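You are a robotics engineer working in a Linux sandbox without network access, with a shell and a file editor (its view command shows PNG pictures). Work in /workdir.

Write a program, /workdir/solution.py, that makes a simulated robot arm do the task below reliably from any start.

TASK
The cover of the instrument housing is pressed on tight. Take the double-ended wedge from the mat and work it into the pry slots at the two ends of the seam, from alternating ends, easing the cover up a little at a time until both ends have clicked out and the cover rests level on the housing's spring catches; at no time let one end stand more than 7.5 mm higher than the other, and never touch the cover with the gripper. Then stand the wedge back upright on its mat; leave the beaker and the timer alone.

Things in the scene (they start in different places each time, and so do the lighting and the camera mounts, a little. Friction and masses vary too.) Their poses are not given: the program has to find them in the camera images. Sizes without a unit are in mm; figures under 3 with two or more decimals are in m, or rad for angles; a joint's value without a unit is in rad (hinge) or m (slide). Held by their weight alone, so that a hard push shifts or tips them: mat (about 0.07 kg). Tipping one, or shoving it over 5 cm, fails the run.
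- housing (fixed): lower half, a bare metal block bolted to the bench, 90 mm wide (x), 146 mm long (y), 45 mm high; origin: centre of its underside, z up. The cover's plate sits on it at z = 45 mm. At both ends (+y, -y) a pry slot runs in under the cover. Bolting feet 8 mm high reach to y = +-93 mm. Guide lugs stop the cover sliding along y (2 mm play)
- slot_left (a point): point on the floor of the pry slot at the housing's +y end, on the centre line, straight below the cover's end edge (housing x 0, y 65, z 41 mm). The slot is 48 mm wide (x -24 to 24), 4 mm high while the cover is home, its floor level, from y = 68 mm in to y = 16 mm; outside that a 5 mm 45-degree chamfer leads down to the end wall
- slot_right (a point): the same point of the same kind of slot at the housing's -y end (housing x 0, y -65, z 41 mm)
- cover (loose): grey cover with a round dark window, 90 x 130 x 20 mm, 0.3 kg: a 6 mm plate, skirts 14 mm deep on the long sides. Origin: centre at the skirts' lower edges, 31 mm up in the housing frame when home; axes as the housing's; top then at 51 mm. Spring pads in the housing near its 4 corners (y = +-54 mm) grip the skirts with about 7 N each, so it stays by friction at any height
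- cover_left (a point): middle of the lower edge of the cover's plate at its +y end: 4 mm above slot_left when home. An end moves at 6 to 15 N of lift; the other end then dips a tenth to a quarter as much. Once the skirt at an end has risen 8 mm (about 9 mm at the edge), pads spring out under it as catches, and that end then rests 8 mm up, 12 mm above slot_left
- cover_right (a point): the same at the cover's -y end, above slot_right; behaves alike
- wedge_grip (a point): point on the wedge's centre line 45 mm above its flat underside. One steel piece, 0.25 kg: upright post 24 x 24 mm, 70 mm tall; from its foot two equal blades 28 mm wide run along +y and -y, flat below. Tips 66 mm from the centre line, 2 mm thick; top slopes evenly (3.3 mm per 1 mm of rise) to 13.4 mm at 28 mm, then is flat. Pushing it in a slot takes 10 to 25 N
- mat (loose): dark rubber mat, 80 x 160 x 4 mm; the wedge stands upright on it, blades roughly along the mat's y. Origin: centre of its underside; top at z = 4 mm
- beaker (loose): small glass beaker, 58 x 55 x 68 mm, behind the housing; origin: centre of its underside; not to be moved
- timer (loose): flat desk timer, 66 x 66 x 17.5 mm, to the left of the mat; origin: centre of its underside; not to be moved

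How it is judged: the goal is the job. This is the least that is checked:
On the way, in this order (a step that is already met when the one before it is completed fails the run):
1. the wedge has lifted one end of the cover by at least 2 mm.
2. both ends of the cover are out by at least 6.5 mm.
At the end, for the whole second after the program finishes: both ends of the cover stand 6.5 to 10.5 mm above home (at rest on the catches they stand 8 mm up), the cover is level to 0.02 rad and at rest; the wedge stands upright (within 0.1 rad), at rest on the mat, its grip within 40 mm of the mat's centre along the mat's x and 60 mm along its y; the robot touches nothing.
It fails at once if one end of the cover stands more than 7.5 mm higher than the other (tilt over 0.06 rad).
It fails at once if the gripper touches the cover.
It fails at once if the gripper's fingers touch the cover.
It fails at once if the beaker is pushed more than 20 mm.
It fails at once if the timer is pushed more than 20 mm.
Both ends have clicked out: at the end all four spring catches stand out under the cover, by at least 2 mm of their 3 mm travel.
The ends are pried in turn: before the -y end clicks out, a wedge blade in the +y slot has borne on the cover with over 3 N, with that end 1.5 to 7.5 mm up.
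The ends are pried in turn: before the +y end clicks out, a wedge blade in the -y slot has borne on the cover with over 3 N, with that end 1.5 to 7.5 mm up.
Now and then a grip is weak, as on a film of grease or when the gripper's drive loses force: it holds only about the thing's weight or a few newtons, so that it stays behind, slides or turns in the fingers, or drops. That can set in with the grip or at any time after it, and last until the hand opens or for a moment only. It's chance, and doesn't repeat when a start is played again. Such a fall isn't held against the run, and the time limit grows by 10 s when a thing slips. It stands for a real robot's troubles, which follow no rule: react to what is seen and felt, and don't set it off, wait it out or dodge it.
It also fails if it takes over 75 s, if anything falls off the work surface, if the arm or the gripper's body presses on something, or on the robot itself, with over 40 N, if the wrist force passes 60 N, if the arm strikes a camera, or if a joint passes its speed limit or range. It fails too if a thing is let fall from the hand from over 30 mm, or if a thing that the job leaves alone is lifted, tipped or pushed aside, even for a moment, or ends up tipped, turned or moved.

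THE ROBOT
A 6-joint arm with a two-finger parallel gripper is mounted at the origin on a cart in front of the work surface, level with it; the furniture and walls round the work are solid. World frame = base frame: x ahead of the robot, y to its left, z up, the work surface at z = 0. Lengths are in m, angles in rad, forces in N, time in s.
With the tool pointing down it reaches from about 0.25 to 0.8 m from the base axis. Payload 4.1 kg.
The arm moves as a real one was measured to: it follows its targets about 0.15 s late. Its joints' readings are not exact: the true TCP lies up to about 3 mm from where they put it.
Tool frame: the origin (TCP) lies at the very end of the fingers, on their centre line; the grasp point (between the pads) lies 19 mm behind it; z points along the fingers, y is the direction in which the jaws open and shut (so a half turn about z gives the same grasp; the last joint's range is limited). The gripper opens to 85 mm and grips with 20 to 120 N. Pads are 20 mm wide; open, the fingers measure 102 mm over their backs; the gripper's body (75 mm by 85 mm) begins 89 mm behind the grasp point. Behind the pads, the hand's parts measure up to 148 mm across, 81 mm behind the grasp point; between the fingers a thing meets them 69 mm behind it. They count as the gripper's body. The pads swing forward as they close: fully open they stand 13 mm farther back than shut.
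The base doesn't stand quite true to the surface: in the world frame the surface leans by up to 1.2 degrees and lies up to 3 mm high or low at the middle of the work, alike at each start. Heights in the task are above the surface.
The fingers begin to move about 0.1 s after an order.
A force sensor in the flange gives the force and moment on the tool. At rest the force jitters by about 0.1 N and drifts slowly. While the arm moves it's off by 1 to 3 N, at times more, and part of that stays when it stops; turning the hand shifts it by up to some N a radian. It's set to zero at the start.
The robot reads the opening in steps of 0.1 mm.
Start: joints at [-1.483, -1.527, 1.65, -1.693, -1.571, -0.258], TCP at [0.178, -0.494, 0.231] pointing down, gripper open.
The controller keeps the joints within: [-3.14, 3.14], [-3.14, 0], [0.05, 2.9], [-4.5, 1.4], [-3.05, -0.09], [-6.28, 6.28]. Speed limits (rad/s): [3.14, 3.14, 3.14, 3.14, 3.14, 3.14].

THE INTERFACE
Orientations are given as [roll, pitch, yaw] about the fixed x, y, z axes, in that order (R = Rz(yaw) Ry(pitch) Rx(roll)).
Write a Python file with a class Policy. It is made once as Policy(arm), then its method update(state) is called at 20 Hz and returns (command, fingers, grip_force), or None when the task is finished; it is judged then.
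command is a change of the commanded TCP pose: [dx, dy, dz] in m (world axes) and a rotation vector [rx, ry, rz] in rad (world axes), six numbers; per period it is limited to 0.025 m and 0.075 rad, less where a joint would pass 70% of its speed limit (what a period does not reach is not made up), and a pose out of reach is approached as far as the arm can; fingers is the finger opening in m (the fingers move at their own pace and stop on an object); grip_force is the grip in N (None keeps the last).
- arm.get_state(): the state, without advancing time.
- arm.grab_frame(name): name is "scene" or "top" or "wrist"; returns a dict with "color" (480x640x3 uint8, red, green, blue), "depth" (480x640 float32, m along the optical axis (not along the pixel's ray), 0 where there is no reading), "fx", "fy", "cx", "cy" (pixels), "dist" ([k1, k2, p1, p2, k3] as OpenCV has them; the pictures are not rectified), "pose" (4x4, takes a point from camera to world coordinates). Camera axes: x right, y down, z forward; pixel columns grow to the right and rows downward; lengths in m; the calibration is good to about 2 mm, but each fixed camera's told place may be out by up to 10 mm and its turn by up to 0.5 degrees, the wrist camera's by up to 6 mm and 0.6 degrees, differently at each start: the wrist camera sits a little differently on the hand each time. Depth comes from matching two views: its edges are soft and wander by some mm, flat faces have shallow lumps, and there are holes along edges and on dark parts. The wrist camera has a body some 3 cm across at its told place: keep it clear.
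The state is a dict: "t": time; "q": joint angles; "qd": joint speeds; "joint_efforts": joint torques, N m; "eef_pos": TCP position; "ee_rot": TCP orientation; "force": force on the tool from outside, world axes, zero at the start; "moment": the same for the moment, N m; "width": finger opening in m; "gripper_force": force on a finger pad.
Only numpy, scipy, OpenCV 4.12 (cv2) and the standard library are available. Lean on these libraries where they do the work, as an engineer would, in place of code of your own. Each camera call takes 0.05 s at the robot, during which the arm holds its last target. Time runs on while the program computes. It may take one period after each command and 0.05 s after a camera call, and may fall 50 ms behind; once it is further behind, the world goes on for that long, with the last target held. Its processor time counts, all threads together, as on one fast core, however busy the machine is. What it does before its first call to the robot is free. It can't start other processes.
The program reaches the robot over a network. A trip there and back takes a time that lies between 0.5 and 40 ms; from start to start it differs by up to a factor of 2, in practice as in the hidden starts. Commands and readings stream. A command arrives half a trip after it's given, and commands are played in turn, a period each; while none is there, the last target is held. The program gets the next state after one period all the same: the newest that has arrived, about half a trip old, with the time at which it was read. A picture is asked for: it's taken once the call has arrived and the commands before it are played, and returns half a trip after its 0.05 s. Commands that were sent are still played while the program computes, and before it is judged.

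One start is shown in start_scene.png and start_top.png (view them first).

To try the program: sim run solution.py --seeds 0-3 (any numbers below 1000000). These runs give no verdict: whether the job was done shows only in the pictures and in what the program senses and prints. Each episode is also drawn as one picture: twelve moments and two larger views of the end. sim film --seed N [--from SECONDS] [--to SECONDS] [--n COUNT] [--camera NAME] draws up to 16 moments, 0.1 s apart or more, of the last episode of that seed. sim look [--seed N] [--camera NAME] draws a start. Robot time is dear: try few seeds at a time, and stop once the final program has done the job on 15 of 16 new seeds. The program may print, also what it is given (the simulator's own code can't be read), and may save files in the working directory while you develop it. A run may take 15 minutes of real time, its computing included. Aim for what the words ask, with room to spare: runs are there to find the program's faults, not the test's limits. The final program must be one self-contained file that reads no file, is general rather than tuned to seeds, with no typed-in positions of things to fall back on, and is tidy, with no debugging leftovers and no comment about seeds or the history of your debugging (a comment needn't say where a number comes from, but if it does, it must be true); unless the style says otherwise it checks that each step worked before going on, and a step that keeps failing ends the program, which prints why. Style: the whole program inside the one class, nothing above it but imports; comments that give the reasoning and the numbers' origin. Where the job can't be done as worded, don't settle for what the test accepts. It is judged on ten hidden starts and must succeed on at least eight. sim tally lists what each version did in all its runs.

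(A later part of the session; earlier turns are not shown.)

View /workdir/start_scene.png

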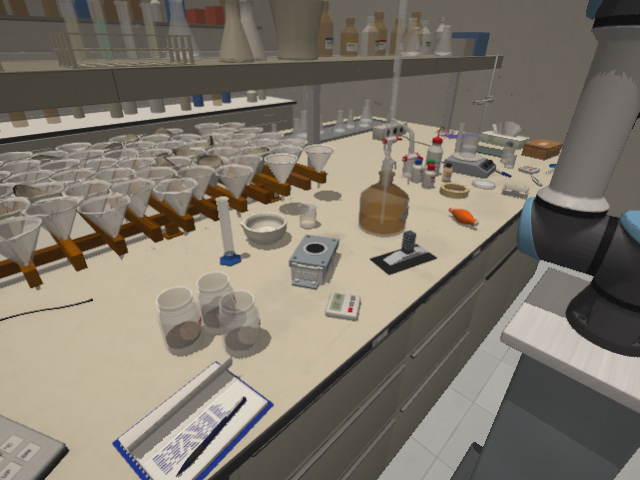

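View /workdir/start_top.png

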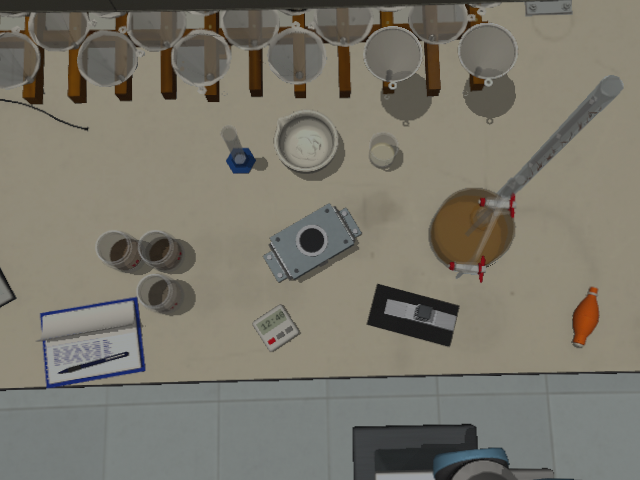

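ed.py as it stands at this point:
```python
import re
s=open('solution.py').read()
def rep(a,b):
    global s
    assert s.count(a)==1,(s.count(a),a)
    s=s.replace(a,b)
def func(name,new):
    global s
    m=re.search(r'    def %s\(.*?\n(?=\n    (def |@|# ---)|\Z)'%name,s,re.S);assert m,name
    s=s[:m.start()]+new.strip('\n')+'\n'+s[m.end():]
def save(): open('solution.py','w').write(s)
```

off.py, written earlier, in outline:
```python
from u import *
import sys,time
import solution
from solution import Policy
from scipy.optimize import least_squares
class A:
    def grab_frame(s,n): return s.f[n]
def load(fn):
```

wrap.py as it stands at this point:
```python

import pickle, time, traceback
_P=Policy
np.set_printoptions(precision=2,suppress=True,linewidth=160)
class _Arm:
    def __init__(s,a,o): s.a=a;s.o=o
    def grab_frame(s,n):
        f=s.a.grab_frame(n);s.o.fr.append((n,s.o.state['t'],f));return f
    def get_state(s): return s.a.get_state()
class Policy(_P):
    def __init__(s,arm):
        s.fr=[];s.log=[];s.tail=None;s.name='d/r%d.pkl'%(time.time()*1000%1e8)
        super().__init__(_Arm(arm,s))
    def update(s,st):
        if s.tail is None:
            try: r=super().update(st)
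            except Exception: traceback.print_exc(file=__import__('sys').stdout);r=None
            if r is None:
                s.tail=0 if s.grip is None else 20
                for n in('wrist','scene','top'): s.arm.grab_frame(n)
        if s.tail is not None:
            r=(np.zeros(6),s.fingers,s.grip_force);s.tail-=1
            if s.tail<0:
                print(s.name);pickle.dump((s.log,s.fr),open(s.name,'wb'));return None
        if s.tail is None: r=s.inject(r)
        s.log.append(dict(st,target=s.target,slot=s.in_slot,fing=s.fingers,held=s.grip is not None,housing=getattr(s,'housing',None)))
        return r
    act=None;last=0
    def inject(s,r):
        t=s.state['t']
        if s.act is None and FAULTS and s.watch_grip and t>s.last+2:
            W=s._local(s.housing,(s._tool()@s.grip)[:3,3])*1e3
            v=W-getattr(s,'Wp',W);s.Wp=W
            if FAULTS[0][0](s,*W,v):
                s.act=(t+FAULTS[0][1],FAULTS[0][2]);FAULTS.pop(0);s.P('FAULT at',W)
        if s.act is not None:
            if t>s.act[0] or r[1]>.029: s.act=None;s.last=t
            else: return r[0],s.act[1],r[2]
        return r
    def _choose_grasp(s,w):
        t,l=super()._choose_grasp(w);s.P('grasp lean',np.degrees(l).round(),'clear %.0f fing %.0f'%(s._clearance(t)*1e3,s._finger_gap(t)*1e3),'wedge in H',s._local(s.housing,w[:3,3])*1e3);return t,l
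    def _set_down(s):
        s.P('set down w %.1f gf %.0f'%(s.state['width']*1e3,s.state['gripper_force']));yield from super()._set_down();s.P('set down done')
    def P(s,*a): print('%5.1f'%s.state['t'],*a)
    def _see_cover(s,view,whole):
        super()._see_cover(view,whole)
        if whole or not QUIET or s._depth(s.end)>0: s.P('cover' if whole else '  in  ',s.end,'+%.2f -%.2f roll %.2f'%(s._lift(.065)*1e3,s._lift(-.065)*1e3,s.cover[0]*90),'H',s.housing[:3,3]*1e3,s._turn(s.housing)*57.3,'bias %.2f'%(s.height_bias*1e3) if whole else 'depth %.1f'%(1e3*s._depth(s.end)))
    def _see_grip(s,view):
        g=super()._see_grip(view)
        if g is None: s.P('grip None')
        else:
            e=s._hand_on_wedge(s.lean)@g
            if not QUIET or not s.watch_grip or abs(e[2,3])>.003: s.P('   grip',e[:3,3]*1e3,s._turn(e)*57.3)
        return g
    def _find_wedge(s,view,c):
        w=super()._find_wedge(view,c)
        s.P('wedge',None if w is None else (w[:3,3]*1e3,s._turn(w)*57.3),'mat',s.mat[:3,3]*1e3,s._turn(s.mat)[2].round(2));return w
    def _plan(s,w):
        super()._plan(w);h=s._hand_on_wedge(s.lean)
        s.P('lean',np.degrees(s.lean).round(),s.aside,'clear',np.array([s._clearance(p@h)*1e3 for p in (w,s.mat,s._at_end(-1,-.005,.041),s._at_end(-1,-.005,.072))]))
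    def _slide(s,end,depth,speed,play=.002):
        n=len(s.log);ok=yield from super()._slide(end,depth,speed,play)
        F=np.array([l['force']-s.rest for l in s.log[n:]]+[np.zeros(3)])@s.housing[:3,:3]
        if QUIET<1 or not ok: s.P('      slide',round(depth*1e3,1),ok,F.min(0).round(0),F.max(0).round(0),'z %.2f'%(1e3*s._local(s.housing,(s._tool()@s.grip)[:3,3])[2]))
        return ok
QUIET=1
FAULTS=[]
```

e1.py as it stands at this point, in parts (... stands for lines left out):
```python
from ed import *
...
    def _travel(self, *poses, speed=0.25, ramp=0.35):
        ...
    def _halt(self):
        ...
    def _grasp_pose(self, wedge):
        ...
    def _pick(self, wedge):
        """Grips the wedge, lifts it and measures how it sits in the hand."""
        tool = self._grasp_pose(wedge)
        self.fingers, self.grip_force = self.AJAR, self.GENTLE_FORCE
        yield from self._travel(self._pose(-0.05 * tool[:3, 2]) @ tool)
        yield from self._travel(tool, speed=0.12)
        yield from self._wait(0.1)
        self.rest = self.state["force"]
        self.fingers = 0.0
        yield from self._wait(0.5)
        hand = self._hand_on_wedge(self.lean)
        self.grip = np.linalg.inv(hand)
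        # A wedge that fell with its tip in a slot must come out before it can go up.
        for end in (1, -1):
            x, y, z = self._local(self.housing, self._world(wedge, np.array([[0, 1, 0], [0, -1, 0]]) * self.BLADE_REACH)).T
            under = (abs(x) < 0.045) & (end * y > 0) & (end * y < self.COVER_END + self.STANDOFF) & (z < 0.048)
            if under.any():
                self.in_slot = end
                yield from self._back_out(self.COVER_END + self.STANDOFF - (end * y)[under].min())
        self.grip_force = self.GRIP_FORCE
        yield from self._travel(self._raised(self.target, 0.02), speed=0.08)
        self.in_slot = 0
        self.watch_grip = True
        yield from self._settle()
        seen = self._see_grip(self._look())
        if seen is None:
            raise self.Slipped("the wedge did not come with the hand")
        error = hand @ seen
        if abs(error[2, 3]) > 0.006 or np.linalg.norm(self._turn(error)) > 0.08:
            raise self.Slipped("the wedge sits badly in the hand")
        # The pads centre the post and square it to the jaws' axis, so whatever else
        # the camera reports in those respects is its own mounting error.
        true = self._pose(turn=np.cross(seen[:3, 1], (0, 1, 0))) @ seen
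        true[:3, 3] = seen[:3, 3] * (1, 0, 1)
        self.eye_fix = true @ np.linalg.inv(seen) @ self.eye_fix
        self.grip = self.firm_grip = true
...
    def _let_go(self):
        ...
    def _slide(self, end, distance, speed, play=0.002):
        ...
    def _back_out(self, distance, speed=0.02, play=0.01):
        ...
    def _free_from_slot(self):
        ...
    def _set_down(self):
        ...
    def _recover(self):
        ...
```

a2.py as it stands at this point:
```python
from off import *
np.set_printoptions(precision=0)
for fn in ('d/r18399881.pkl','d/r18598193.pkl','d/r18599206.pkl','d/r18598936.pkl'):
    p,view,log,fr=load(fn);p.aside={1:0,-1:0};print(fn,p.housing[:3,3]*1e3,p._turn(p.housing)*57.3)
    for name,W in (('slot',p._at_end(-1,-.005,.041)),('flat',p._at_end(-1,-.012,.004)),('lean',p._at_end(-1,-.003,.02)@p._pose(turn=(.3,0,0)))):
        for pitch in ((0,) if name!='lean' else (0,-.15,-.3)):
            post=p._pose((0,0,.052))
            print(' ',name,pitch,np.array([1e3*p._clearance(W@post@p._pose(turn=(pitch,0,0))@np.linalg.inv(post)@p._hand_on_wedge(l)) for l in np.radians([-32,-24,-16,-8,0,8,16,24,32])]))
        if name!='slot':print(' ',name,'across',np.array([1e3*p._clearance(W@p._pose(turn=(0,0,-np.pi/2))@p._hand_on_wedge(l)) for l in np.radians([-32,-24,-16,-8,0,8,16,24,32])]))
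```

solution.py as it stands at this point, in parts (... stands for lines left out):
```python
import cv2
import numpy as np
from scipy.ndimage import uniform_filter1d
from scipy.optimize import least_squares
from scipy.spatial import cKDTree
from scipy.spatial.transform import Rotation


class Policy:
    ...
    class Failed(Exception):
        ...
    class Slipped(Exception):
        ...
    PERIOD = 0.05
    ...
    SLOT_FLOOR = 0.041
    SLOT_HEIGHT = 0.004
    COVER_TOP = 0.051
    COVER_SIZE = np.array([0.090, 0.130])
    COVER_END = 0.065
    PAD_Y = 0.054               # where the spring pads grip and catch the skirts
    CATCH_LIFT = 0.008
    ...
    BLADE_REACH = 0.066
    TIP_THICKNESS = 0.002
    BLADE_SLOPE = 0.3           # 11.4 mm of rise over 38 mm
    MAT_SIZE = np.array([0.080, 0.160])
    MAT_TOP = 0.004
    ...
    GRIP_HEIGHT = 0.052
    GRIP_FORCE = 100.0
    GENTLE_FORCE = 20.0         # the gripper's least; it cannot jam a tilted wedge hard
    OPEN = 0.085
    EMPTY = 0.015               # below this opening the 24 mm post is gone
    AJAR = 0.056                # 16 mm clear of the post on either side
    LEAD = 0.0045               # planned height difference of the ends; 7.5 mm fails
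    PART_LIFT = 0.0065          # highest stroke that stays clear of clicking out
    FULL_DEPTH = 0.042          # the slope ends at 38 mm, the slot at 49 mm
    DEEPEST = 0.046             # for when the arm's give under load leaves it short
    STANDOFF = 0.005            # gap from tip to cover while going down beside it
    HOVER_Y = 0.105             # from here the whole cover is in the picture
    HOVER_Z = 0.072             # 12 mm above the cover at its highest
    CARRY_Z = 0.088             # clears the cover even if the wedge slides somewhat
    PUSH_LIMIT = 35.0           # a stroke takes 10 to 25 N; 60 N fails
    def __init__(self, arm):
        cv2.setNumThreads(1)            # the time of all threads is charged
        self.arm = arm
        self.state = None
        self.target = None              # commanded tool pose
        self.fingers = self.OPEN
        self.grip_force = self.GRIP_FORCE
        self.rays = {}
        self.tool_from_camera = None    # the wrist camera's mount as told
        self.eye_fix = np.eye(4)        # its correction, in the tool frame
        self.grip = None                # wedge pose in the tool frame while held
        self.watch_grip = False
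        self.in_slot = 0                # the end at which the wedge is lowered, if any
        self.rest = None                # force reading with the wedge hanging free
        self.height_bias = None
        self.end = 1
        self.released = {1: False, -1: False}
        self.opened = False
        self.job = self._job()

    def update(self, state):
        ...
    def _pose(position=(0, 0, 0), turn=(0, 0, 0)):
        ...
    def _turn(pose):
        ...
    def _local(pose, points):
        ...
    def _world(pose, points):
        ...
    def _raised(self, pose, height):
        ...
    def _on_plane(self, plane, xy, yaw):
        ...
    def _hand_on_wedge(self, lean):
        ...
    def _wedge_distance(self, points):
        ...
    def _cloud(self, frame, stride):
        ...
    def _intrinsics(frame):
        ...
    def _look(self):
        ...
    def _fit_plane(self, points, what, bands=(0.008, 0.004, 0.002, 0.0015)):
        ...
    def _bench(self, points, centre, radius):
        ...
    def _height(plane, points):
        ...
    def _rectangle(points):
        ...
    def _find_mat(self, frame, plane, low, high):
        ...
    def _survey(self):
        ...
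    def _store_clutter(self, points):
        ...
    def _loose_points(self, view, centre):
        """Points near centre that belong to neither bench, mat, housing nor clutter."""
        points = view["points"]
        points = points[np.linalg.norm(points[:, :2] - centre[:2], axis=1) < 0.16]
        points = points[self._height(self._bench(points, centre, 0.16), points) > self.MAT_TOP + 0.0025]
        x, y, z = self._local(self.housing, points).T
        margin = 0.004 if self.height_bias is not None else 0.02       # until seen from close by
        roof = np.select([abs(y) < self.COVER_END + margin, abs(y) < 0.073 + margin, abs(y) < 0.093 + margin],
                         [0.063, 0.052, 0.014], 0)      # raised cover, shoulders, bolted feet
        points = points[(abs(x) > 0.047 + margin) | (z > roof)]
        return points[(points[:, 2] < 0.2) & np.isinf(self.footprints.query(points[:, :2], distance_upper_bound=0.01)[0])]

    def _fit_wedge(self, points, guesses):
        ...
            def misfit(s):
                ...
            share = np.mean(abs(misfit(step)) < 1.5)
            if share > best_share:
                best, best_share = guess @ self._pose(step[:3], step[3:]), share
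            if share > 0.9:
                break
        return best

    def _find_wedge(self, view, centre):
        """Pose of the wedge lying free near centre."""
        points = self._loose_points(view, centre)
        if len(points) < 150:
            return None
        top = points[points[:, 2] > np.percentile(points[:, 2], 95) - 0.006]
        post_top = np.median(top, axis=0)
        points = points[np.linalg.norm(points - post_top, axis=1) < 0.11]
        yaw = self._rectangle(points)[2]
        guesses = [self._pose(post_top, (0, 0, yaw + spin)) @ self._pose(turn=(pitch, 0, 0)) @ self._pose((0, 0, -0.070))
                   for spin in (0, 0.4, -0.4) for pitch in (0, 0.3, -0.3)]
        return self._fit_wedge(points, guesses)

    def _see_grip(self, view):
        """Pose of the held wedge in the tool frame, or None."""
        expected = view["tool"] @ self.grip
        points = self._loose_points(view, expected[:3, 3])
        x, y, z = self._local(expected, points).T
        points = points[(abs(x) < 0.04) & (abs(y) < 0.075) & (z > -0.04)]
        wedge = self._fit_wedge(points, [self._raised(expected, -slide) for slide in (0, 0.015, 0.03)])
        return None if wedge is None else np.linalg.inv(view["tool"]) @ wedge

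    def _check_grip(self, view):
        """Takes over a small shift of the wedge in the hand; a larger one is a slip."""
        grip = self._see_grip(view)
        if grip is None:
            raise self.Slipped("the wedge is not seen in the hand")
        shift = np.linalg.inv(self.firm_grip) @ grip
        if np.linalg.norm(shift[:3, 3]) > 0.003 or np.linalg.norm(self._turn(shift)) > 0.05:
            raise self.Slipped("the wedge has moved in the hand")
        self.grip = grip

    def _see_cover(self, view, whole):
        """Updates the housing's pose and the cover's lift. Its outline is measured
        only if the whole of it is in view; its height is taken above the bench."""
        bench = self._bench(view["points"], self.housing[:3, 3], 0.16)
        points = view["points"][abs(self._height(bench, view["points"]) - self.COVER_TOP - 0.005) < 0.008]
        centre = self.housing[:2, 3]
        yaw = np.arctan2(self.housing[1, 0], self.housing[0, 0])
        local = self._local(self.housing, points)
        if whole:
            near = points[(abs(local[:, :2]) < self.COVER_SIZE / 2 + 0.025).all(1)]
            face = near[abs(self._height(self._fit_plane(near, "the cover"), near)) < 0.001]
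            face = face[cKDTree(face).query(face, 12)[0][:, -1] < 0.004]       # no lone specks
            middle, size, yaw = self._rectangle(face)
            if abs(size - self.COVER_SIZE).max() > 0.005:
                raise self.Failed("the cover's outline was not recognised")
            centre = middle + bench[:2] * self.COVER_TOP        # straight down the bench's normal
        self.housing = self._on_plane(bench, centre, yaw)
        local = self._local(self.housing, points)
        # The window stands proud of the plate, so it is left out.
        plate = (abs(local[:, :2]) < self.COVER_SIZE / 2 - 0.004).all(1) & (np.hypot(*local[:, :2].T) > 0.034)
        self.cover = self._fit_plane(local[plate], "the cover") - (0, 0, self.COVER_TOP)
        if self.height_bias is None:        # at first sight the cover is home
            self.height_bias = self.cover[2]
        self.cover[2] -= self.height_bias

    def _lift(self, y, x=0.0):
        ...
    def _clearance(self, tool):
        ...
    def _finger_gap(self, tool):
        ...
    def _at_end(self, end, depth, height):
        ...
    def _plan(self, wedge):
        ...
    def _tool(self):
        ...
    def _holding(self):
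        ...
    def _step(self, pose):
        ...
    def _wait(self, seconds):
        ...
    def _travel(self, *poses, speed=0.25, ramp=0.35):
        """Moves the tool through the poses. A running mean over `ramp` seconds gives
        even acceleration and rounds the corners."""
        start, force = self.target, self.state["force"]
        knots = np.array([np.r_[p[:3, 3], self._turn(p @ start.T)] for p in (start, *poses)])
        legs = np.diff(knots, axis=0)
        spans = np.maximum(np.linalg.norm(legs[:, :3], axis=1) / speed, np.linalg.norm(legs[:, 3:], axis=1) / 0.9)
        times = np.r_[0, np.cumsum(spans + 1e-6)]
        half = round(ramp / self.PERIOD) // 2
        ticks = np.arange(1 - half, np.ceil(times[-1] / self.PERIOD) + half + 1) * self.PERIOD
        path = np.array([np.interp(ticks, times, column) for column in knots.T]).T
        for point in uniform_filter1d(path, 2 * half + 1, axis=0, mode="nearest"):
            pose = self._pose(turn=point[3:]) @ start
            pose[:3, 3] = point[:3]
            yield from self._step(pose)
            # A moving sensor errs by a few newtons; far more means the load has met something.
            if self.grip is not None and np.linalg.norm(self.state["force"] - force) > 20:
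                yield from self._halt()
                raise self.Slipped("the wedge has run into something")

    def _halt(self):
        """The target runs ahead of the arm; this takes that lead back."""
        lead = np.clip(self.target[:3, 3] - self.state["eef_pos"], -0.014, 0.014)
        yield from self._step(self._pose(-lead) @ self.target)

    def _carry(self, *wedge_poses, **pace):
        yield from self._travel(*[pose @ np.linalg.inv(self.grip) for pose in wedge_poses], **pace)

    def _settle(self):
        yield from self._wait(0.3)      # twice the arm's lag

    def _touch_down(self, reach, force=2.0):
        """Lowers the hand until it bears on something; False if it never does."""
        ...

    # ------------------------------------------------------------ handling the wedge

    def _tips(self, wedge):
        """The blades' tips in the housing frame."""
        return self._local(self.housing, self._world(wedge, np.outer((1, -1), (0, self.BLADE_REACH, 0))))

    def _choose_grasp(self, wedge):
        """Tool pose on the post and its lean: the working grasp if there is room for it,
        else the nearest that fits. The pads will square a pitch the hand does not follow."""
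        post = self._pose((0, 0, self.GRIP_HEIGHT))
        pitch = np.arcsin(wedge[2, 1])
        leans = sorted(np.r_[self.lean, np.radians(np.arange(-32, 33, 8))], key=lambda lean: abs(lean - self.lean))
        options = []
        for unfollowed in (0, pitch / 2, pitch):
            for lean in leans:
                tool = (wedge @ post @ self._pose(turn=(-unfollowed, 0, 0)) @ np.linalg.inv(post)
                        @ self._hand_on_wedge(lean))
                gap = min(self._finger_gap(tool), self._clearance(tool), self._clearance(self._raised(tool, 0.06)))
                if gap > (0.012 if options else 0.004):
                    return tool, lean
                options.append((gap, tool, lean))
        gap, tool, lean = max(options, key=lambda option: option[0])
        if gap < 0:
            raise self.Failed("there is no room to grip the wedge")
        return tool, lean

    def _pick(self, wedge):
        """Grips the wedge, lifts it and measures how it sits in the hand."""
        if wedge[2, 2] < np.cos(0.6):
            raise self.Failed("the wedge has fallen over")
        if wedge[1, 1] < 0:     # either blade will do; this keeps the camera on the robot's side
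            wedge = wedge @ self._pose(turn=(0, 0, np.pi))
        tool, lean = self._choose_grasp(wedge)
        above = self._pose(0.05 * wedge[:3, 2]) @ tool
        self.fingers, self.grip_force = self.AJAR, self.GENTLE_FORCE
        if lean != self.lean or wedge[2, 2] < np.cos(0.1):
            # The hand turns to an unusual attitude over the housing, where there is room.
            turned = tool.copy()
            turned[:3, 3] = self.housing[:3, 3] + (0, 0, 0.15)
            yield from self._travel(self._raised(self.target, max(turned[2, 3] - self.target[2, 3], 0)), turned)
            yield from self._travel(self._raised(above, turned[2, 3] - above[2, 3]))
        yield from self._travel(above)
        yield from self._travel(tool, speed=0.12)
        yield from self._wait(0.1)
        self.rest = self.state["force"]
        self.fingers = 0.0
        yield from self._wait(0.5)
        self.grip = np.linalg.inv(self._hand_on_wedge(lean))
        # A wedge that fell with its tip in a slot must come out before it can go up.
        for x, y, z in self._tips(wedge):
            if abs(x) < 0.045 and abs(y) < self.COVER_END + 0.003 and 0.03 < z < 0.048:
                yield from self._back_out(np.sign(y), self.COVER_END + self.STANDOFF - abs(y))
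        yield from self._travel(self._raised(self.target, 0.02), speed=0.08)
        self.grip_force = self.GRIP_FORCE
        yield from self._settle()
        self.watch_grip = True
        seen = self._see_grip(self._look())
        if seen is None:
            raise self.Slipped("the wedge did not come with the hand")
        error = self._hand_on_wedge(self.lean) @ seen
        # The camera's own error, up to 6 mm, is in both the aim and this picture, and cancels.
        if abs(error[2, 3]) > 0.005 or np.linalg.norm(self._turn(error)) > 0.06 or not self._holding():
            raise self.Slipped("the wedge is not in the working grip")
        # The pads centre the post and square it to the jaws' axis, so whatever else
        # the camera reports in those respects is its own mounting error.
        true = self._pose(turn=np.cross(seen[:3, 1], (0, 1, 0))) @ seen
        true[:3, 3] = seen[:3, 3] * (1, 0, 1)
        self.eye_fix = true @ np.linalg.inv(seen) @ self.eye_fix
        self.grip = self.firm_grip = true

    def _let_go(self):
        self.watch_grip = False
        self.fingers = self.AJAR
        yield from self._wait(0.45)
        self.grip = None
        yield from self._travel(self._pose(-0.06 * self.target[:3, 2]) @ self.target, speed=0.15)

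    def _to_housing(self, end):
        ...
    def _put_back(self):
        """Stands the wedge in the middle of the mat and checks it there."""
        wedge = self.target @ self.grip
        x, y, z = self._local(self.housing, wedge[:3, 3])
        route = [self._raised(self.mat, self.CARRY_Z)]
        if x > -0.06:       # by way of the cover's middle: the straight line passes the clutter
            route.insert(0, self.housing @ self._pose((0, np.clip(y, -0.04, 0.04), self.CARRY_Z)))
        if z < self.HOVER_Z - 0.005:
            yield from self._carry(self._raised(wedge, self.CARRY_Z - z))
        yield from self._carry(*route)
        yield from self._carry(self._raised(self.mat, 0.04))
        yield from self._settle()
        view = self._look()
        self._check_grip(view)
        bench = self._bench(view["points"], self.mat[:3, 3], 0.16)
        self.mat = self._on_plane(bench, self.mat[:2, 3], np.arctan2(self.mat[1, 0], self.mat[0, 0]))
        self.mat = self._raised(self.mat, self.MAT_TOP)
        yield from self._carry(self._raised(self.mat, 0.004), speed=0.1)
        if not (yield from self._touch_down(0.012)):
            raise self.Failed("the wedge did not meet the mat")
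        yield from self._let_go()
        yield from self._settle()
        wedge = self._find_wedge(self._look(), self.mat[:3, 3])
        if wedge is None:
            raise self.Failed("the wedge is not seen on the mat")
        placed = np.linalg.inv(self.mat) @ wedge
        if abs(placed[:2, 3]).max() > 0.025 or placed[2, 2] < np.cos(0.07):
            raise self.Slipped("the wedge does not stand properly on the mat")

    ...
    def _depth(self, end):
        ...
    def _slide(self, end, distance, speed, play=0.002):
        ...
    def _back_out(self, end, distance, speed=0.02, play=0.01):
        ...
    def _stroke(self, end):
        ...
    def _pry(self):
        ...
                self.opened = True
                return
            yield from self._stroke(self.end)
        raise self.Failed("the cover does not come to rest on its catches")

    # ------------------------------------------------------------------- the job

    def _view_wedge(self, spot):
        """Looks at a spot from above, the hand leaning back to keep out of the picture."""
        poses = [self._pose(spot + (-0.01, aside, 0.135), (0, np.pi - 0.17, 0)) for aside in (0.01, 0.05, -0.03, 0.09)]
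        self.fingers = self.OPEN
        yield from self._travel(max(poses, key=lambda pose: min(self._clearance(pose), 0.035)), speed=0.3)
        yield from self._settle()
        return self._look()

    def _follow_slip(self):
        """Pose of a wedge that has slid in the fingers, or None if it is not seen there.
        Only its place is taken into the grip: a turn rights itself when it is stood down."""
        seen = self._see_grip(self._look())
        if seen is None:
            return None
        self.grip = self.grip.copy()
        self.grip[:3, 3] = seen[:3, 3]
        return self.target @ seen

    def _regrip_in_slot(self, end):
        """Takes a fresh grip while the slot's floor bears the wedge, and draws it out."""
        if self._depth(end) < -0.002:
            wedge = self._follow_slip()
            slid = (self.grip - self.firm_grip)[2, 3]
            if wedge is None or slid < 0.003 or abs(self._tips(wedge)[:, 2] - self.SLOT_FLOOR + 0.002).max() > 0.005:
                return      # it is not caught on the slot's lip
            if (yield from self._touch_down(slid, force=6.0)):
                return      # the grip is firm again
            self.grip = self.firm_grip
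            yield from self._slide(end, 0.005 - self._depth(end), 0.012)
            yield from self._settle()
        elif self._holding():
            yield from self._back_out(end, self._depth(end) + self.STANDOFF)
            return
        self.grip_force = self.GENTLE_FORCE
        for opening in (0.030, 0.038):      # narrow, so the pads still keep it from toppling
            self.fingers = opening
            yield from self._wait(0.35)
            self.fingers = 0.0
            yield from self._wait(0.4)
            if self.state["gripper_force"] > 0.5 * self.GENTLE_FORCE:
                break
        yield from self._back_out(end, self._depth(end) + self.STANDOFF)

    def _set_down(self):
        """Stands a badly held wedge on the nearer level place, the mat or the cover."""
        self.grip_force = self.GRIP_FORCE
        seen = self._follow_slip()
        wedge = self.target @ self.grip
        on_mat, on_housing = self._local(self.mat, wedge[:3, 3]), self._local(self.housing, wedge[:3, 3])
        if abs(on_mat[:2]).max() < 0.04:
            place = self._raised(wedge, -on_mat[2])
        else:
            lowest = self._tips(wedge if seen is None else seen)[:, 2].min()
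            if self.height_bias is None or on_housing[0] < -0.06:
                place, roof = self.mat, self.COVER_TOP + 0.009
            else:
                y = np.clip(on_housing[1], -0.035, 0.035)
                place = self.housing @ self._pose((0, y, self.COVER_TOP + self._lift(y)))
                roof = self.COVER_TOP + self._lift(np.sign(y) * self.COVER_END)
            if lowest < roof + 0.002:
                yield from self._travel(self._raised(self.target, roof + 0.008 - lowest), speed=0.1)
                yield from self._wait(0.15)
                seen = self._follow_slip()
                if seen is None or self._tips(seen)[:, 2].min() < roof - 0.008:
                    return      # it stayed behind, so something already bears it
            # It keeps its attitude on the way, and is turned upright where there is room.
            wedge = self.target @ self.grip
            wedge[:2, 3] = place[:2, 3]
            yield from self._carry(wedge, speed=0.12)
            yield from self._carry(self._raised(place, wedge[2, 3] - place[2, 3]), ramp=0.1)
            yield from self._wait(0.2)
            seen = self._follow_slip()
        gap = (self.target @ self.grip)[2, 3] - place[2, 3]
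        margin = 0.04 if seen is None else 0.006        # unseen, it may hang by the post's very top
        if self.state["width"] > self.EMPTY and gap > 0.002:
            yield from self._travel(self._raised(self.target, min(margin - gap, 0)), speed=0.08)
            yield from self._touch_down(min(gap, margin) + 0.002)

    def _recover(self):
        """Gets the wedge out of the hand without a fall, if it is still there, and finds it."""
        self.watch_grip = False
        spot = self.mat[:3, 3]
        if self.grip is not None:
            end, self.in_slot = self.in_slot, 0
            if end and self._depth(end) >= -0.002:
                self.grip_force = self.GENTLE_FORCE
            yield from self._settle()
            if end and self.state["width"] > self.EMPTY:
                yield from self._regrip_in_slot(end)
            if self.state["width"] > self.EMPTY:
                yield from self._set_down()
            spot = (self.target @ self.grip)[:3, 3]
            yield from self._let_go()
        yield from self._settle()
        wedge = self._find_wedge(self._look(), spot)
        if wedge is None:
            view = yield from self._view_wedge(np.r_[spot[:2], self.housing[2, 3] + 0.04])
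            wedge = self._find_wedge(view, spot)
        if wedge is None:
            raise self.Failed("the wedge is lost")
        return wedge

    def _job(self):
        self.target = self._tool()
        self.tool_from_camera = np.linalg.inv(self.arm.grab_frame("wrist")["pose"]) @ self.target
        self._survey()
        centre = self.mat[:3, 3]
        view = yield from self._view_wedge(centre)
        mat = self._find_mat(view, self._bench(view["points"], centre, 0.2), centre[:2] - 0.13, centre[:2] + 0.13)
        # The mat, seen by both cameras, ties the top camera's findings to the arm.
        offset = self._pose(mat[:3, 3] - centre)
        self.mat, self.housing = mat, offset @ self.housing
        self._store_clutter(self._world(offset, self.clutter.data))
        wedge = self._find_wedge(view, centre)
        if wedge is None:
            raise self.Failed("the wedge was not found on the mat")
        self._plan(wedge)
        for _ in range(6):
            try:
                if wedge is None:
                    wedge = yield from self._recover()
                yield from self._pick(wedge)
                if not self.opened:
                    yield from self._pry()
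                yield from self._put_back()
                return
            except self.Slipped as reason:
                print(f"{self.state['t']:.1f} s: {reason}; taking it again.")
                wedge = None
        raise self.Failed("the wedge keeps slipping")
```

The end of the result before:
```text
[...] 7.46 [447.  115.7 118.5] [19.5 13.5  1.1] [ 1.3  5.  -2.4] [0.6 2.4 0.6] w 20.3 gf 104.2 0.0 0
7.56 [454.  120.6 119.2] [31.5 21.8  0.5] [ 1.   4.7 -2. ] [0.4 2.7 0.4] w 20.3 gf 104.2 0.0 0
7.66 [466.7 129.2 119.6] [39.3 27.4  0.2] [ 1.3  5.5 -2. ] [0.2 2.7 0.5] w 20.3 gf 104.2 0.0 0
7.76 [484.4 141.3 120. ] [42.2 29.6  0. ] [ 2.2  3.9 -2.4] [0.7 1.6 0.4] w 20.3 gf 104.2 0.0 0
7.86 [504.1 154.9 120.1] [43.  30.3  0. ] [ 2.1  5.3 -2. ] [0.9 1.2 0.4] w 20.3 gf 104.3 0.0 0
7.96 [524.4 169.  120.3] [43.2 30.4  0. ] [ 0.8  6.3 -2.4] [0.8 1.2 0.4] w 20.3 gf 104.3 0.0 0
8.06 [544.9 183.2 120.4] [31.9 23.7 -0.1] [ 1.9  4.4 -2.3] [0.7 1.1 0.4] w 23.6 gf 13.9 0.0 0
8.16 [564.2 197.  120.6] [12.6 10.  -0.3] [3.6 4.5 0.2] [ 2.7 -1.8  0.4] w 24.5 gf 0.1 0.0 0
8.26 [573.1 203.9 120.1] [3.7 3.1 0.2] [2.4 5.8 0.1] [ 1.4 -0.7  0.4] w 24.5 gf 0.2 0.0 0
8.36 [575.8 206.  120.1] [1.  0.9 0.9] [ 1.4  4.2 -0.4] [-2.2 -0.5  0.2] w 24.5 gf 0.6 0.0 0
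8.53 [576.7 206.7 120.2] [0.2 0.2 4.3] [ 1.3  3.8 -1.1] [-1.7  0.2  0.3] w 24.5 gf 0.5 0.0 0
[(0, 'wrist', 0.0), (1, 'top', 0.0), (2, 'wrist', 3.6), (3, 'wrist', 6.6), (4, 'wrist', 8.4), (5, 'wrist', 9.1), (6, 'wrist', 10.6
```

```bash
cd /workdir; cat > e4.py <<'E'
from ed import *
rep("import cv2\n","from contextlib import suppress\n\nimport cv2\n")
rep("        self.watch_grip = False\n        self.in_slot = 0 ","        self.firm_grip = None           # the same, as measured after a good working grip\n        self.watch_grip = False\n        self.in_slot = 0 ")
rep("""        margin = 0.004 if self.height_bias is not None else 0.02       # until seen from close by
        roof = np.select([abs(y) < self.COVER_END + margin, abs(y) < 0.073 + margin, abs(y) < 0.093 + margin],
                         [0.063, 0.052, 0.014], 0)      # raised cover, shoulders, bolted feet
        points = points[(abs(x) > 0.047 + margin) | (z > roof)]
""","""        # The raised cover, the shoulders and the bolted feet, with some mm to spare.
        roof = np.select([abs(y) < 0.070, abs(y) < 0.078, abs(y) < 0.098], [0.063, 0.052, 0.014], 0)
        points = points[(abs(x) > 0.051) | (z > roof)]
""")
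func('_find_wedge','''
    def _find_wedge(self, view, centre):
        """Pose of the wedge near centre, be it upright, propped up or on its side."""
        points = self._loose_points(view, centre)
        if len(points) < 150:
            return None
        top = np.median(points[points[:, 2] > np.percentile(points[:, 2], 95) - 0.006], axis=0)
        points = points[np.linalg.norm(points - top, axis=1) < 0.11]
        middle, _, yaw = self._rectangle(points)
        standing = [self._pose(top, (0, 0, yaw + spin)) @ self._pose(turn=(pitch, 0, 0)) @ self._pose((0, 0, -0.070))
                    for spin in (0, 0.4, -0.4) for pitch in (0, 0.3, -0.3)]
        lying = [self._pose((*middle, top[2] - 0.014), (0, 0, yaw + spin)) @ self._pose(turn=(0, roll, 0))
                 @ self._pose((0, 0, -0.035)) for spin in (0, 0.5, -0.5) for roll in (np.pi / 2, -np.pi / 2)]
        low = top[2] - self.housing[2, 3] < 0.045
        return self._fit_wedge(points, lying if low else standing + lying)
''')
func('_check_grip','''
    def _unmoved(self, grip):
        """Whether the wedge sits as it was gripped, within thrice the pictures' scatter."""
        if grip is None or self.firm_grip is None:
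            return False
        shift = np.linalg.inv(self.firm_grip) @ grip
        return np.linalg.norm(shift[:3, 3]) < 0.003 and np.linalg.norm(self._turn(shift)) < 0.05

    def _check_grip(self, view):
        grip = self._see_grip(view)
        if not self._unmoved(grip):
            raise self.Slipped("the wedge has moved in the hand")
        self.grip = grip
''')
func('_halt','''
    def _halt(self):
        """The target runs ahead of the arm; this takes that lead back."""
        lead = self.target[:3, 3] - self.state["eef_pos"]
        steps = int(np.linalg.norm(lead) / 0.02) + 1
        for _ in range(steps):
            yield from self._step(self._pose(-lead / steps) @ self.target)
''')
rep("""        half = round(ramp""","""        if times[-1] < 1e-4:
            return
        half = round(ramp""")
func('_tips','''
    def _corners(self, wedge):
        """The corners of the wedge's underside, in the housing frame."""
        corners = np.array([(x, y, 0) for x in (-0.014, 0.014) for y in (-self.BLADE_REACH, self.BLADE_REACH)])
        return self._local(self.housing, self._world(wedge, corners))
''')
func('_choose_grasp','''
    def _choose_grasp(self, wedge):
        """Tool pose on the post, and the grip that will result: the working grip if there
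        is room for it, else the nearest that fits. A pitch that the hand does not follow
        is squared by the pads."""
        post = self._pose((0, 0, self.GRIP_HEIGHT))
        pitch, roll = np.arcsin(wedge[2, 1]), np.arctan2(-wedge[2, 0], wedge[2, 2])
        leans = sorted(np.r_[self.lean, np.radians(np.arange(-56, 57, 8))], key=lambda lean: abs(lean - self.lean))
        options = []
        for unfollowed in (0, pitch / 2, pitch):
            squared = wedge @ post @ self._pose(turn=(-unfollowed, 0, 0)) @ np.linalg.inv(post)
            for lean in (lean for lean in leans if abs(roll + lean) < 0.75):
                hand = self._hand_on_wedge(lean)
                # On a lying post the fingertips stop 13 mm above the bench, their corners 5.
                height = (squared @ hand)[2, 3] - self.bench[2, 3]
                hand = hand @ self._pose((0, 0, min(height - 0.013, 0) / np.cos(roll + lean)))
                tool = squared @ hand
                gap = min(self._finger_gap(tool), self._clearance(tool), self._clearance(self._raised(tool, 0.06)))
                options.append((gap, tool, np.linalg.inv(hand)))
                if gap > (0.004 if lean == self.lean else 0.012):
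                    return options[-1][1:]
        gap, tool, grip = max(options, key=lambda option: option[0], default=(-1, None, None))
        if gap < 0:
            raise self.Failed("there is no room to grip the wedge where it lies")
        return tool, grip
''')
rep("""        points = points[self._height(self._bench(points, centre, 0.16), points) > self.MAT_TOP + 0.0025]
""","""        plane = self._bench(points, centre, 0.16)
        self.bench = self._on_plane(plane, centre[:2], 0)
        points = points[self._height(plane, points) > self.MAT_TOP + 0.0025]
""")
rep("top[2] - self.housing[2, 3] < 0.045","top[2] - self.bench[2, 3] < 0.045")
rep('''        if wedge[2, 2] < np.cos(0.6):
            raise self.Failed("the wedge has fallen over")
''','')
rep("""        tool, lean = self._choose_grasp(wedge)
        above = self._pose(0.05 * wedge[:3, 2]) @ tool
""","""        tool, grip = self._choose_grasp(wedge)
        above = tool @ self._pose((0, 0, -0.05))
""")
rep("if lean != self.lean or wedge[2, 2] < np.cos(0.1):","if tool[:3, 2] @ self._hand_on_wedge(self.lean)[:3, 2] < np.cos(0.17):")
rep("        self.grip = np.linalg.inv(self._hand_on_wedge(lean))\n","        self.grip, self.firm_grip = grip, None\n")
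rep("""        for x, y, z in self._tips(wedge):
            if abs(x) < 0.045 and abs(y) < self.COVER_END + 0.003 and 0.03 < z < 0.048:
                yield from self._back_out(np.sign(y), self.COVER_END + self.STANDOFF - abs(y))
""","""        x, y, z = min(self._corners(wedge), key=lambda corner: abs(corner[1]))
        if abs(x) < 0.03 and abs(y) < self.COVER_END + 0.003 and z < 0.048:
            yield from self._back_out(np.sign(y), self.COVER_END + self.STANDOFF - abs(y))
""")
rep("""        # The camera's own error, up to 6 mm, is in both the aim and this picture, and cancels.
        if abs(error[2, 3]) > 0.005 or""","""        if abs(error[2, 3]) > 0.006 or""")
rep("yield from self._travel(self._pose(-0.06 * self.target[:3, 2]) @ self.target, speed=0.15)","yield from self._travel(self.target @ self._pose((0, 0, -0.06)), speed=0.15)")
func('_view_wedge','''
    def _viewpoint(self, spot):
        """A tool pose above a spot, clear of the clutter, leaning back to keep the hand
        out of the picture."""
        poses = [self._pose(spot + (-0.01, aside, 0.135), (0, np.pi - 0.17, 0)) for aside in (0.01, 0.05, -0.03, 0.09)]
        return max(poses, key=lambda pose: min(self._clearance(pose), 0.035))

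    def _look_from(self, *poses):
        self.fingers = self.OPEN
        yield from self._travel(*poses, speed=0.3)
        yield from self._settle()
        return self._look()
''')
func('_follow_slip','''
    def _follow_slip(self):
        """Pose of the wedge in the hand, or None. Only its place is taken into the grip,
        since a turn in the fingers rights itself when the wedge is stood down."""
        view = self._look()
        with suppress(self.Failed):     # a broken-off stroke has moved the cover, if it is in view
            self._see_cover(view, whole=False)
        seen = self._see_grip(view)
        if seen is not None:
            self.grip = self.grip.copy()
            self.grip[:3, 3] = seen[:3, 3]
        return seen
''')
rep("""            wedge = self._follow_slip()
            slid = (self.grip - self.firm_grip)[2, 3]
            if wedge is None or slid < 0.003 or abs(self._tips(wedge)[:, 2] - self.SLOT_FLOOR + 0.002).max() > 0.005:
                return      # it is not caught on the slot's lip
""","""            seen = self._follow_slip()
            slid = (self.grip - self.firm_grip)[2, 3]
            if seen is None or slid < 0.003:
                return
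            if abs(self._corners(self.target @ seen)[:, 2] - self.SLOT_FLOOR + 0.002).max() > 0.005:
                return      # it is not caught level on the slot's lip
""")
func('_set_down','''
    def _lowest(self, grip):
        return self._corners(self.target @ grip)[:, 2].min()

    def _set_down(self, seen):
        """Stands a badly held wedge on a level place: the cover, if it is at the housing
        or held at an angle, else the bench or mat straight below."""
        wedge = self.target @ self.grip
        x, y, _ = self._local(self.housing, wedge[:3, 3])
        if self._upright_and_aside():
            on_mat = (abs(self._local(self.mat, wedge[:3, 3])[:2]) < self.MAT_SIZE / 2 + 0.02).all()
            gap = wedge[2, 3] - self.bench[2, 3] - on_mat * self.MAT_TOP
        else:
            y = np.clip(y, -0.035, 0.035)
            place = self.housing @ self._pose((0, y, self.COVER_TOP + self._lift(y)), (self.cover[1], 0, 0))
            # The wedge keeps its attitude on the way and is turned where there is room.
            # Beyond some 35 degrees the hand nears the clutter; what is left of a roll
            # rights itself, as the wedge only topples at about 30 degrees.
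            lean = np.arctan2(-self.grip[2, 0], -self.grip[2, 2])
            roll = np.clip(lean, -0.65, 0.65) - lean
            height = max(wedge[2, 3] - place[2, 3], 0.014 * abs(roll) + 0.004)
            wedge[:2, 3] = place[:2, 3]
            yield from self._carry(wedge, speed=0.12)
            yield from self._carry(self._raised(place, height) @ self._pose(turn=(0, roll, 0)), ramp=0.2)
            yield from self._wait(0.2)
            seen = self._follow_slip()
            centre = self._local(self.housing, (self.target @ self.grip)[:3, 3])
            gap = centre[2] - 0.014 * abs(np.sin(roll)) - self.COVER_TOP - self._lift(centre[1])
        if self.state["width"] > self.EMPTY and gap > 0.003:
            feel = 0.04 if seen is None else 0.005      # unseen, it may hang by the post's very top
            yield from self._travel(self._raised(self.target, min(feel - gap, 0)), speed=0.08)
            # It stops just short, since pressing on the cover would push that back down.
            yield from self._touch_down(min(gap, feel) - 0.0015)

    def _upright_and_aside(self):
        """The wedge is on the mat's side of the housing, clear of it, in the working grip."""
        wedge = self.target @ self.grip
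        working = (self._hand_on_wedge(self.lean) @ self.grip)[2, 2] > np.cos(0.1) and wedge[2, 2] > np.cos(0.1)
        return working and self._corners(wedge)[:, 0].max() < -0.055

    def _rescue(self):
        """Deals with a wedge that is still between the fingers; True if the grip only
        faltered and the wedge sits as before."""
        self.grip_force = self.GRIP_FORCE
        seen = self._follow_slip()
        if not self._upright_and_aside():
            roof = self.COVER_TOP + max(self._lift(self.COVER_END), self._lift(-self.COVER_END))
            lowest = self._lowest(self.grip if seen is None else seen)
            if lowest < roof + 0.002:
                yield from self._travel(self._raised(self.target, roof + 0.006 - lowest), speed=0.1)
                yield from self._settle()
                seen = self._follow_slip()
                if seen is None or self._lowest(seen) < self.COVER_TOP - 0.004:
                    return False        # it stayed behind, so something bears it already
        if self._unmoved(seen) and self._holding():
            return True
        yield from self._set_down(seen)
        return False
''')
func('_recover','''
    def _recover(self):
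        """Ends with the wedge held well again; it is not let go of in the air."""
        self.watch_grip = False
        spot = self.mat[:3, 3]
        if self.grip is not None:
            end, self.in_slot = self.in_slot, 0
            if end and self._depth(end) >= -0.002:
                self.grip_force = self.GENTLE_FORCE
            yield from self._settle()
            if end and self.state["width"] > self.EMPTY:
                yield from self._regrip_in_slot(end)
            if self.state["width"] > self.EMPTY and (yield from self._rescue()):
                self.watch_grip = True
                return
            spot = (self.target @ self.grip)[:3, 3]
            yield from self._let_go()
        yield from self._settle()
        wedge = self._find_wedge(self._look(), spot)
        if wedge is None:
            view = yield from self._look_from(self._viewpoint(np.r_[spot[:2], self.housing[2, 3] + 0.04]))
            wedge = self._find_wedge(view, spot)
        if wedge is None:
            raise self.Failed("the wedge is lost")
        yield from self._pick(wedge)
''')
func('_job','''
    def _job(self):
        self.target = self._tool()
        self.tool_from_camera = np.linalg.inv(self.arm.grab_frame("wrist")["pose"]) @ self.target
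        self._survey()
        rough = self.housing[:3, 3]
        view = yield from self._look_from(self._viewpoint(self.mat[:3, 3]), self._viewpoint(rough + (0.03, 0, 0.02)))
        self._see_cover(view, whole=True)
        # The housing, seen by both cameras, ties the top camera's findings to the arm.
        offset = self.housing[:3, 3] - rough
        self._store_clutter(self.clutter.data + offset)
        spot = self.mat[:3, 3] + offset
        view = yield from self._look_from(self._viewpoint(spot))
        self.mat = self._find_mat(view, self._bench(view["points"], spot, 0.2), spot[:2] - 0.13, spot[:2] + 0.13)
        wedge = self._find_wedge(view, spot)
        if wedge is None:
            raise self.Failed("the wedge was not found on the mat")
        self._plan(wedge)
        take = self._pick(wedge)
        for _ in range(7):
            try:
                yield from take
                if not self.opened:
                    yield from self._pry()
                yield from self._put_back()
                return
            except self.Slipped as reason:
                print(f"{self.state['t']:.1f} s: {reason}; recovering.")
                take = self._recover()
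        raise self.Failed("the wedge keeps slipping")
''')
save()
w=open('wrap.py').read()
w=w.replace("t,l=super()._choose_grasp(w);s.P('grasp lean',np.degrees(l).round(),","t,l=super()._choose_grasp(w);s.P('grasp lean',np.degrees(np.arctan2(-l[2,0],-l[2,2])).round(),").replace("def _set_down(s):","def _set_down(s,x):").replace("super()._set_down()","super()._set_down(x)").replace("if not QUIET or not s.watch_grip or","if not QUIET or not s.watch_grip or s.firm_grip is None or").replace("if whole or not QUIET or s._depth(s.end)>0:","if whole or not QUIET or (s.in_slot and s._depth(s.in_slot)>0):").replace("s._depth(s.end))","s._depth(s.in_slot))")
w=w.replace("            if r is None:\n","            if st['t']>STOP: r=None\n            if r is None:\n").replace("FAULTS=[]","FAULTS=[]\nSTOP=74")
open('wrap.py','w').write(w)
E
python3 e4.py; python3 - <<'E'
import sys;sys.path.insert(0,'/workdir')
from off import *
p,view,log,fr=load('d/r18866073.pkl');p.lean=np.radians(-4);p.height_bias=0
for i in (6,7):
    v=view(i);p._see_cover(v,True) if i==6 else 0;H=p.housing if i==6 else H;p.housing=H
    t=time.process_time();W=p._find_wedge(v,np.array([.57,.2,.05]));print(time.process_time()-t,W)
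    if W[1,1]<0:W=W@p._pose(turn=(0,0,np.pi))
    t,g=p._choose_grasp(W);print(t,np.degrees(np.arctan2(-g[2,0],-g[2,2])),p._clearance(t),p._finger_gap(t))
E
```

```text
Traceback (most recent call last):
  File "<stdin>", line 5, in <module>
  File "/workdir/solution.py", line 343, in _see_cover
    raise self.Failed("the cover's outline was not recognised")
solution.Policy.Failed: the cover's outline was not recognised
```

```bash
cd /workdir; python3 - <<'E'
from off import *
p,view,log,fr=load('d/r18866073.pkl');p.lean=np.radians(-4);p.height_bias=0
r0=p._rectangle
def r(P):
    o=r0(P);print(len(P),o[1]*1e3);globals()['F']=P;return o
p._rectangle=r
ims=[]
for i in (5,6,7):
    v=view(i)
    try:p._see_cover(v,True)
    except Exception as e:print(e)
    im=np.zeros((500,500),np.uint8);q=((F[:,:2]-F[:,:2].mean(0))*2500+250).astype(int).clip(0,499);im[q[:,0],q[:,1]]=255;ims.append(im)
cv2.imwrite('m.png',np.hstack(ims))
E
```

View /workdir/m.png

```text
2386 [ 84.83 125.48]
the cover's outline was not recognised
509 [ 80.65 120.43]
the cover's outline was not recognised
1203 [ 81.61 123.8 ]
the cover's outline was not recognised
```

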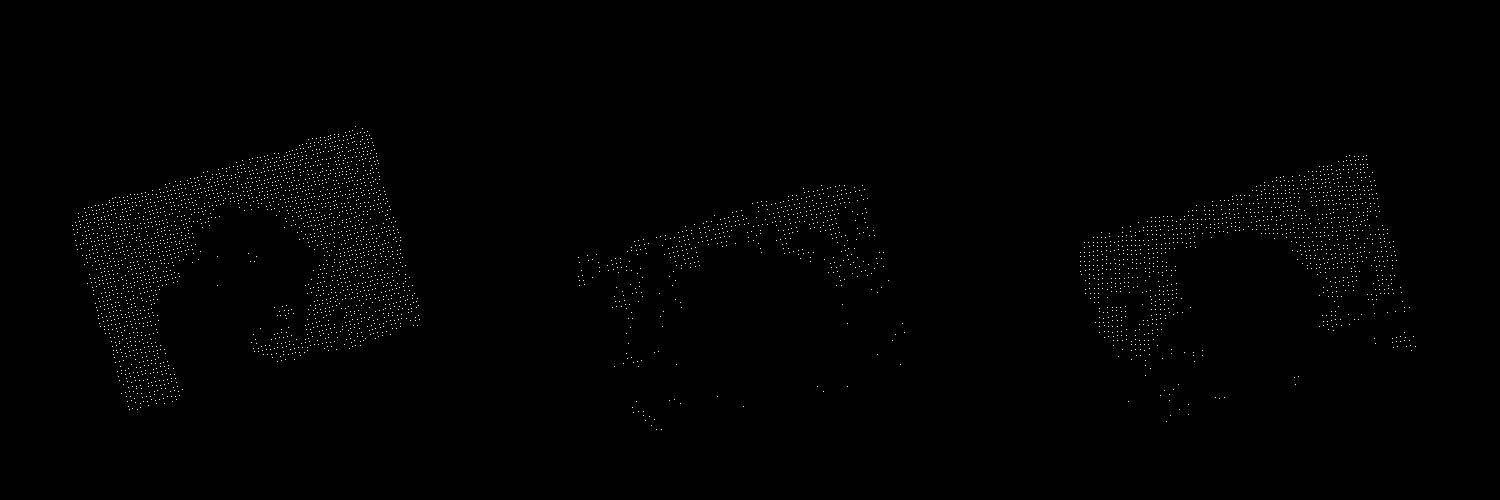

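```bash
cd /workdir; python3 - <<'E'
from ed import *
rep('near)) < 0.001]','near)) < 0.0015]')
rep("query(face, 12)[0][:, -1] < 0.004]       #","query(face, 10)[0][:, -1] < 0.006]       #")
rep("if abs(size - self.COVER_SIZE).max() > 0.005:","if abs(size + 0.002 - self.COVER_SIZE).max() > 0.006:       # soft edges cost some 2 mm")
save()
E
python3 - <<'E'
from off import *
for fn,ids in (('d/r18866073.pkl',(5,6,7)),('d/r18598193.pkl',(4,9,14,18,22)),('d/r18599206.pkl',(4,9,14,18,22)),('d/r18598936.pkl',(4,9,14,18,22))):
  p,view,log,fr=load(fn);p.lean=np.radians(-4);p.height_bias=0
  r0=p._rectangle
  def r(P):
    o=r0(P);print(len(P),o[1]*1e3,o[0]*1e3,round(o[2]*57.3,2));return o
  p._rectangle=r
  for i in ids:
    v=view(i)
    try:p._see_cover(v,True)
    except Exception as e:print(e)
p,view,log,fr=load('d/r18866073.pkl');p.lean=np.radians(-4);p.height_bias=0
for i in (6,7):
    v=view(i);p._see_cover(v,True)
    t=time.process_time();W=p._find_wedge(v,np.array([.57,.2,.05]));print(time.process_time()-t,W)
    if W[1,1]<0:W=W@p._pose(turn=(0,0,np.pi))
    t,g=p._choose_grasp(W);print(t,np.degrees(np.arctan2(-g[2,0],-g[2,2])),p._clearance(t),p._finger_gap(t))
E
```

```text
3607 [ 87.49 128.23] [585.   264.36] 16.84
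2648 [ 87.68 128.72] [585.7  263.68] 16.33
2890 [ 87.33 128.42] [585.4  264.12] 16.81
4384 [ 88.56 128.78] [577.02 290.19] 36.56
4705 [ 88.92 128.46] [576.6  287.37] 36.82
4854 [ 89.4  127.96] [576.91 292.19] 36.88
4816 [ 88.64 128.72] [577.3  288.22] 35.87
4941 [ 88.19 128.47] [576.45 290.76] 36.0
4427 [ 89.21 128.93] [567.65 256.26] 16.99
4761 [ 88.42 128.07] [567.27 253.42] 16.45
4619 [ 89.23 128.05] [566.63 257.08] 16.75
4957 [ 88.71 129.07] [568.16 253.43] 15.35
4999 [ 89.26 128.45] [568.29 255.93] 16.12
4741 [ 88.14 128.68] [557.57 249.1 ] 28.24
4756 [ 88.88 128.69] [557.49 246.96] 28.0
4932 [ 88.12 128.59] [556.97 249.84] 28.0
4916 [ 89.07 128.28] [557.2  246.67] 27.63
4956 [ 88.25 129.07] [556.31 249.23] 28.32
0.034614709999999604 [[-0.04 -0.26 -0.96  0.55]
 [-0.02  0.96 -0.26  0.2 ]
 [ 1.    0.   -0.04  0.01]
 [ 0.    0.    0.    1.  ]]
[[-0.78 -0.26  0.57  0.5 ]
 [-0.21  0.96  0.16  0.18]
 [-0.6   0.   -0.8   0.01]
 [ 0.    0.    0.    1.  ]] 55.99999999999997 0.07669493372327442 0.046764130705691215
0.0339486080000011 [[-0.04 -0.27 -0.96  0.55]
 [-0.01  0.96 -0.27  0.2 ]
 [ 1.    0.   -0.04  0.01]
 [ 0.    0.    0.    1.  ]]
[[-0.78 -0.27  0.57  0.5 ]
 [-0.21  0.96  0.16  0.18]
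 [-0.59  0.   -0.81  0.01]
 [ 0.    0.    0.    1.  ]] 55.99999999999997 0.07742366517282351 0.047749951639994834
```

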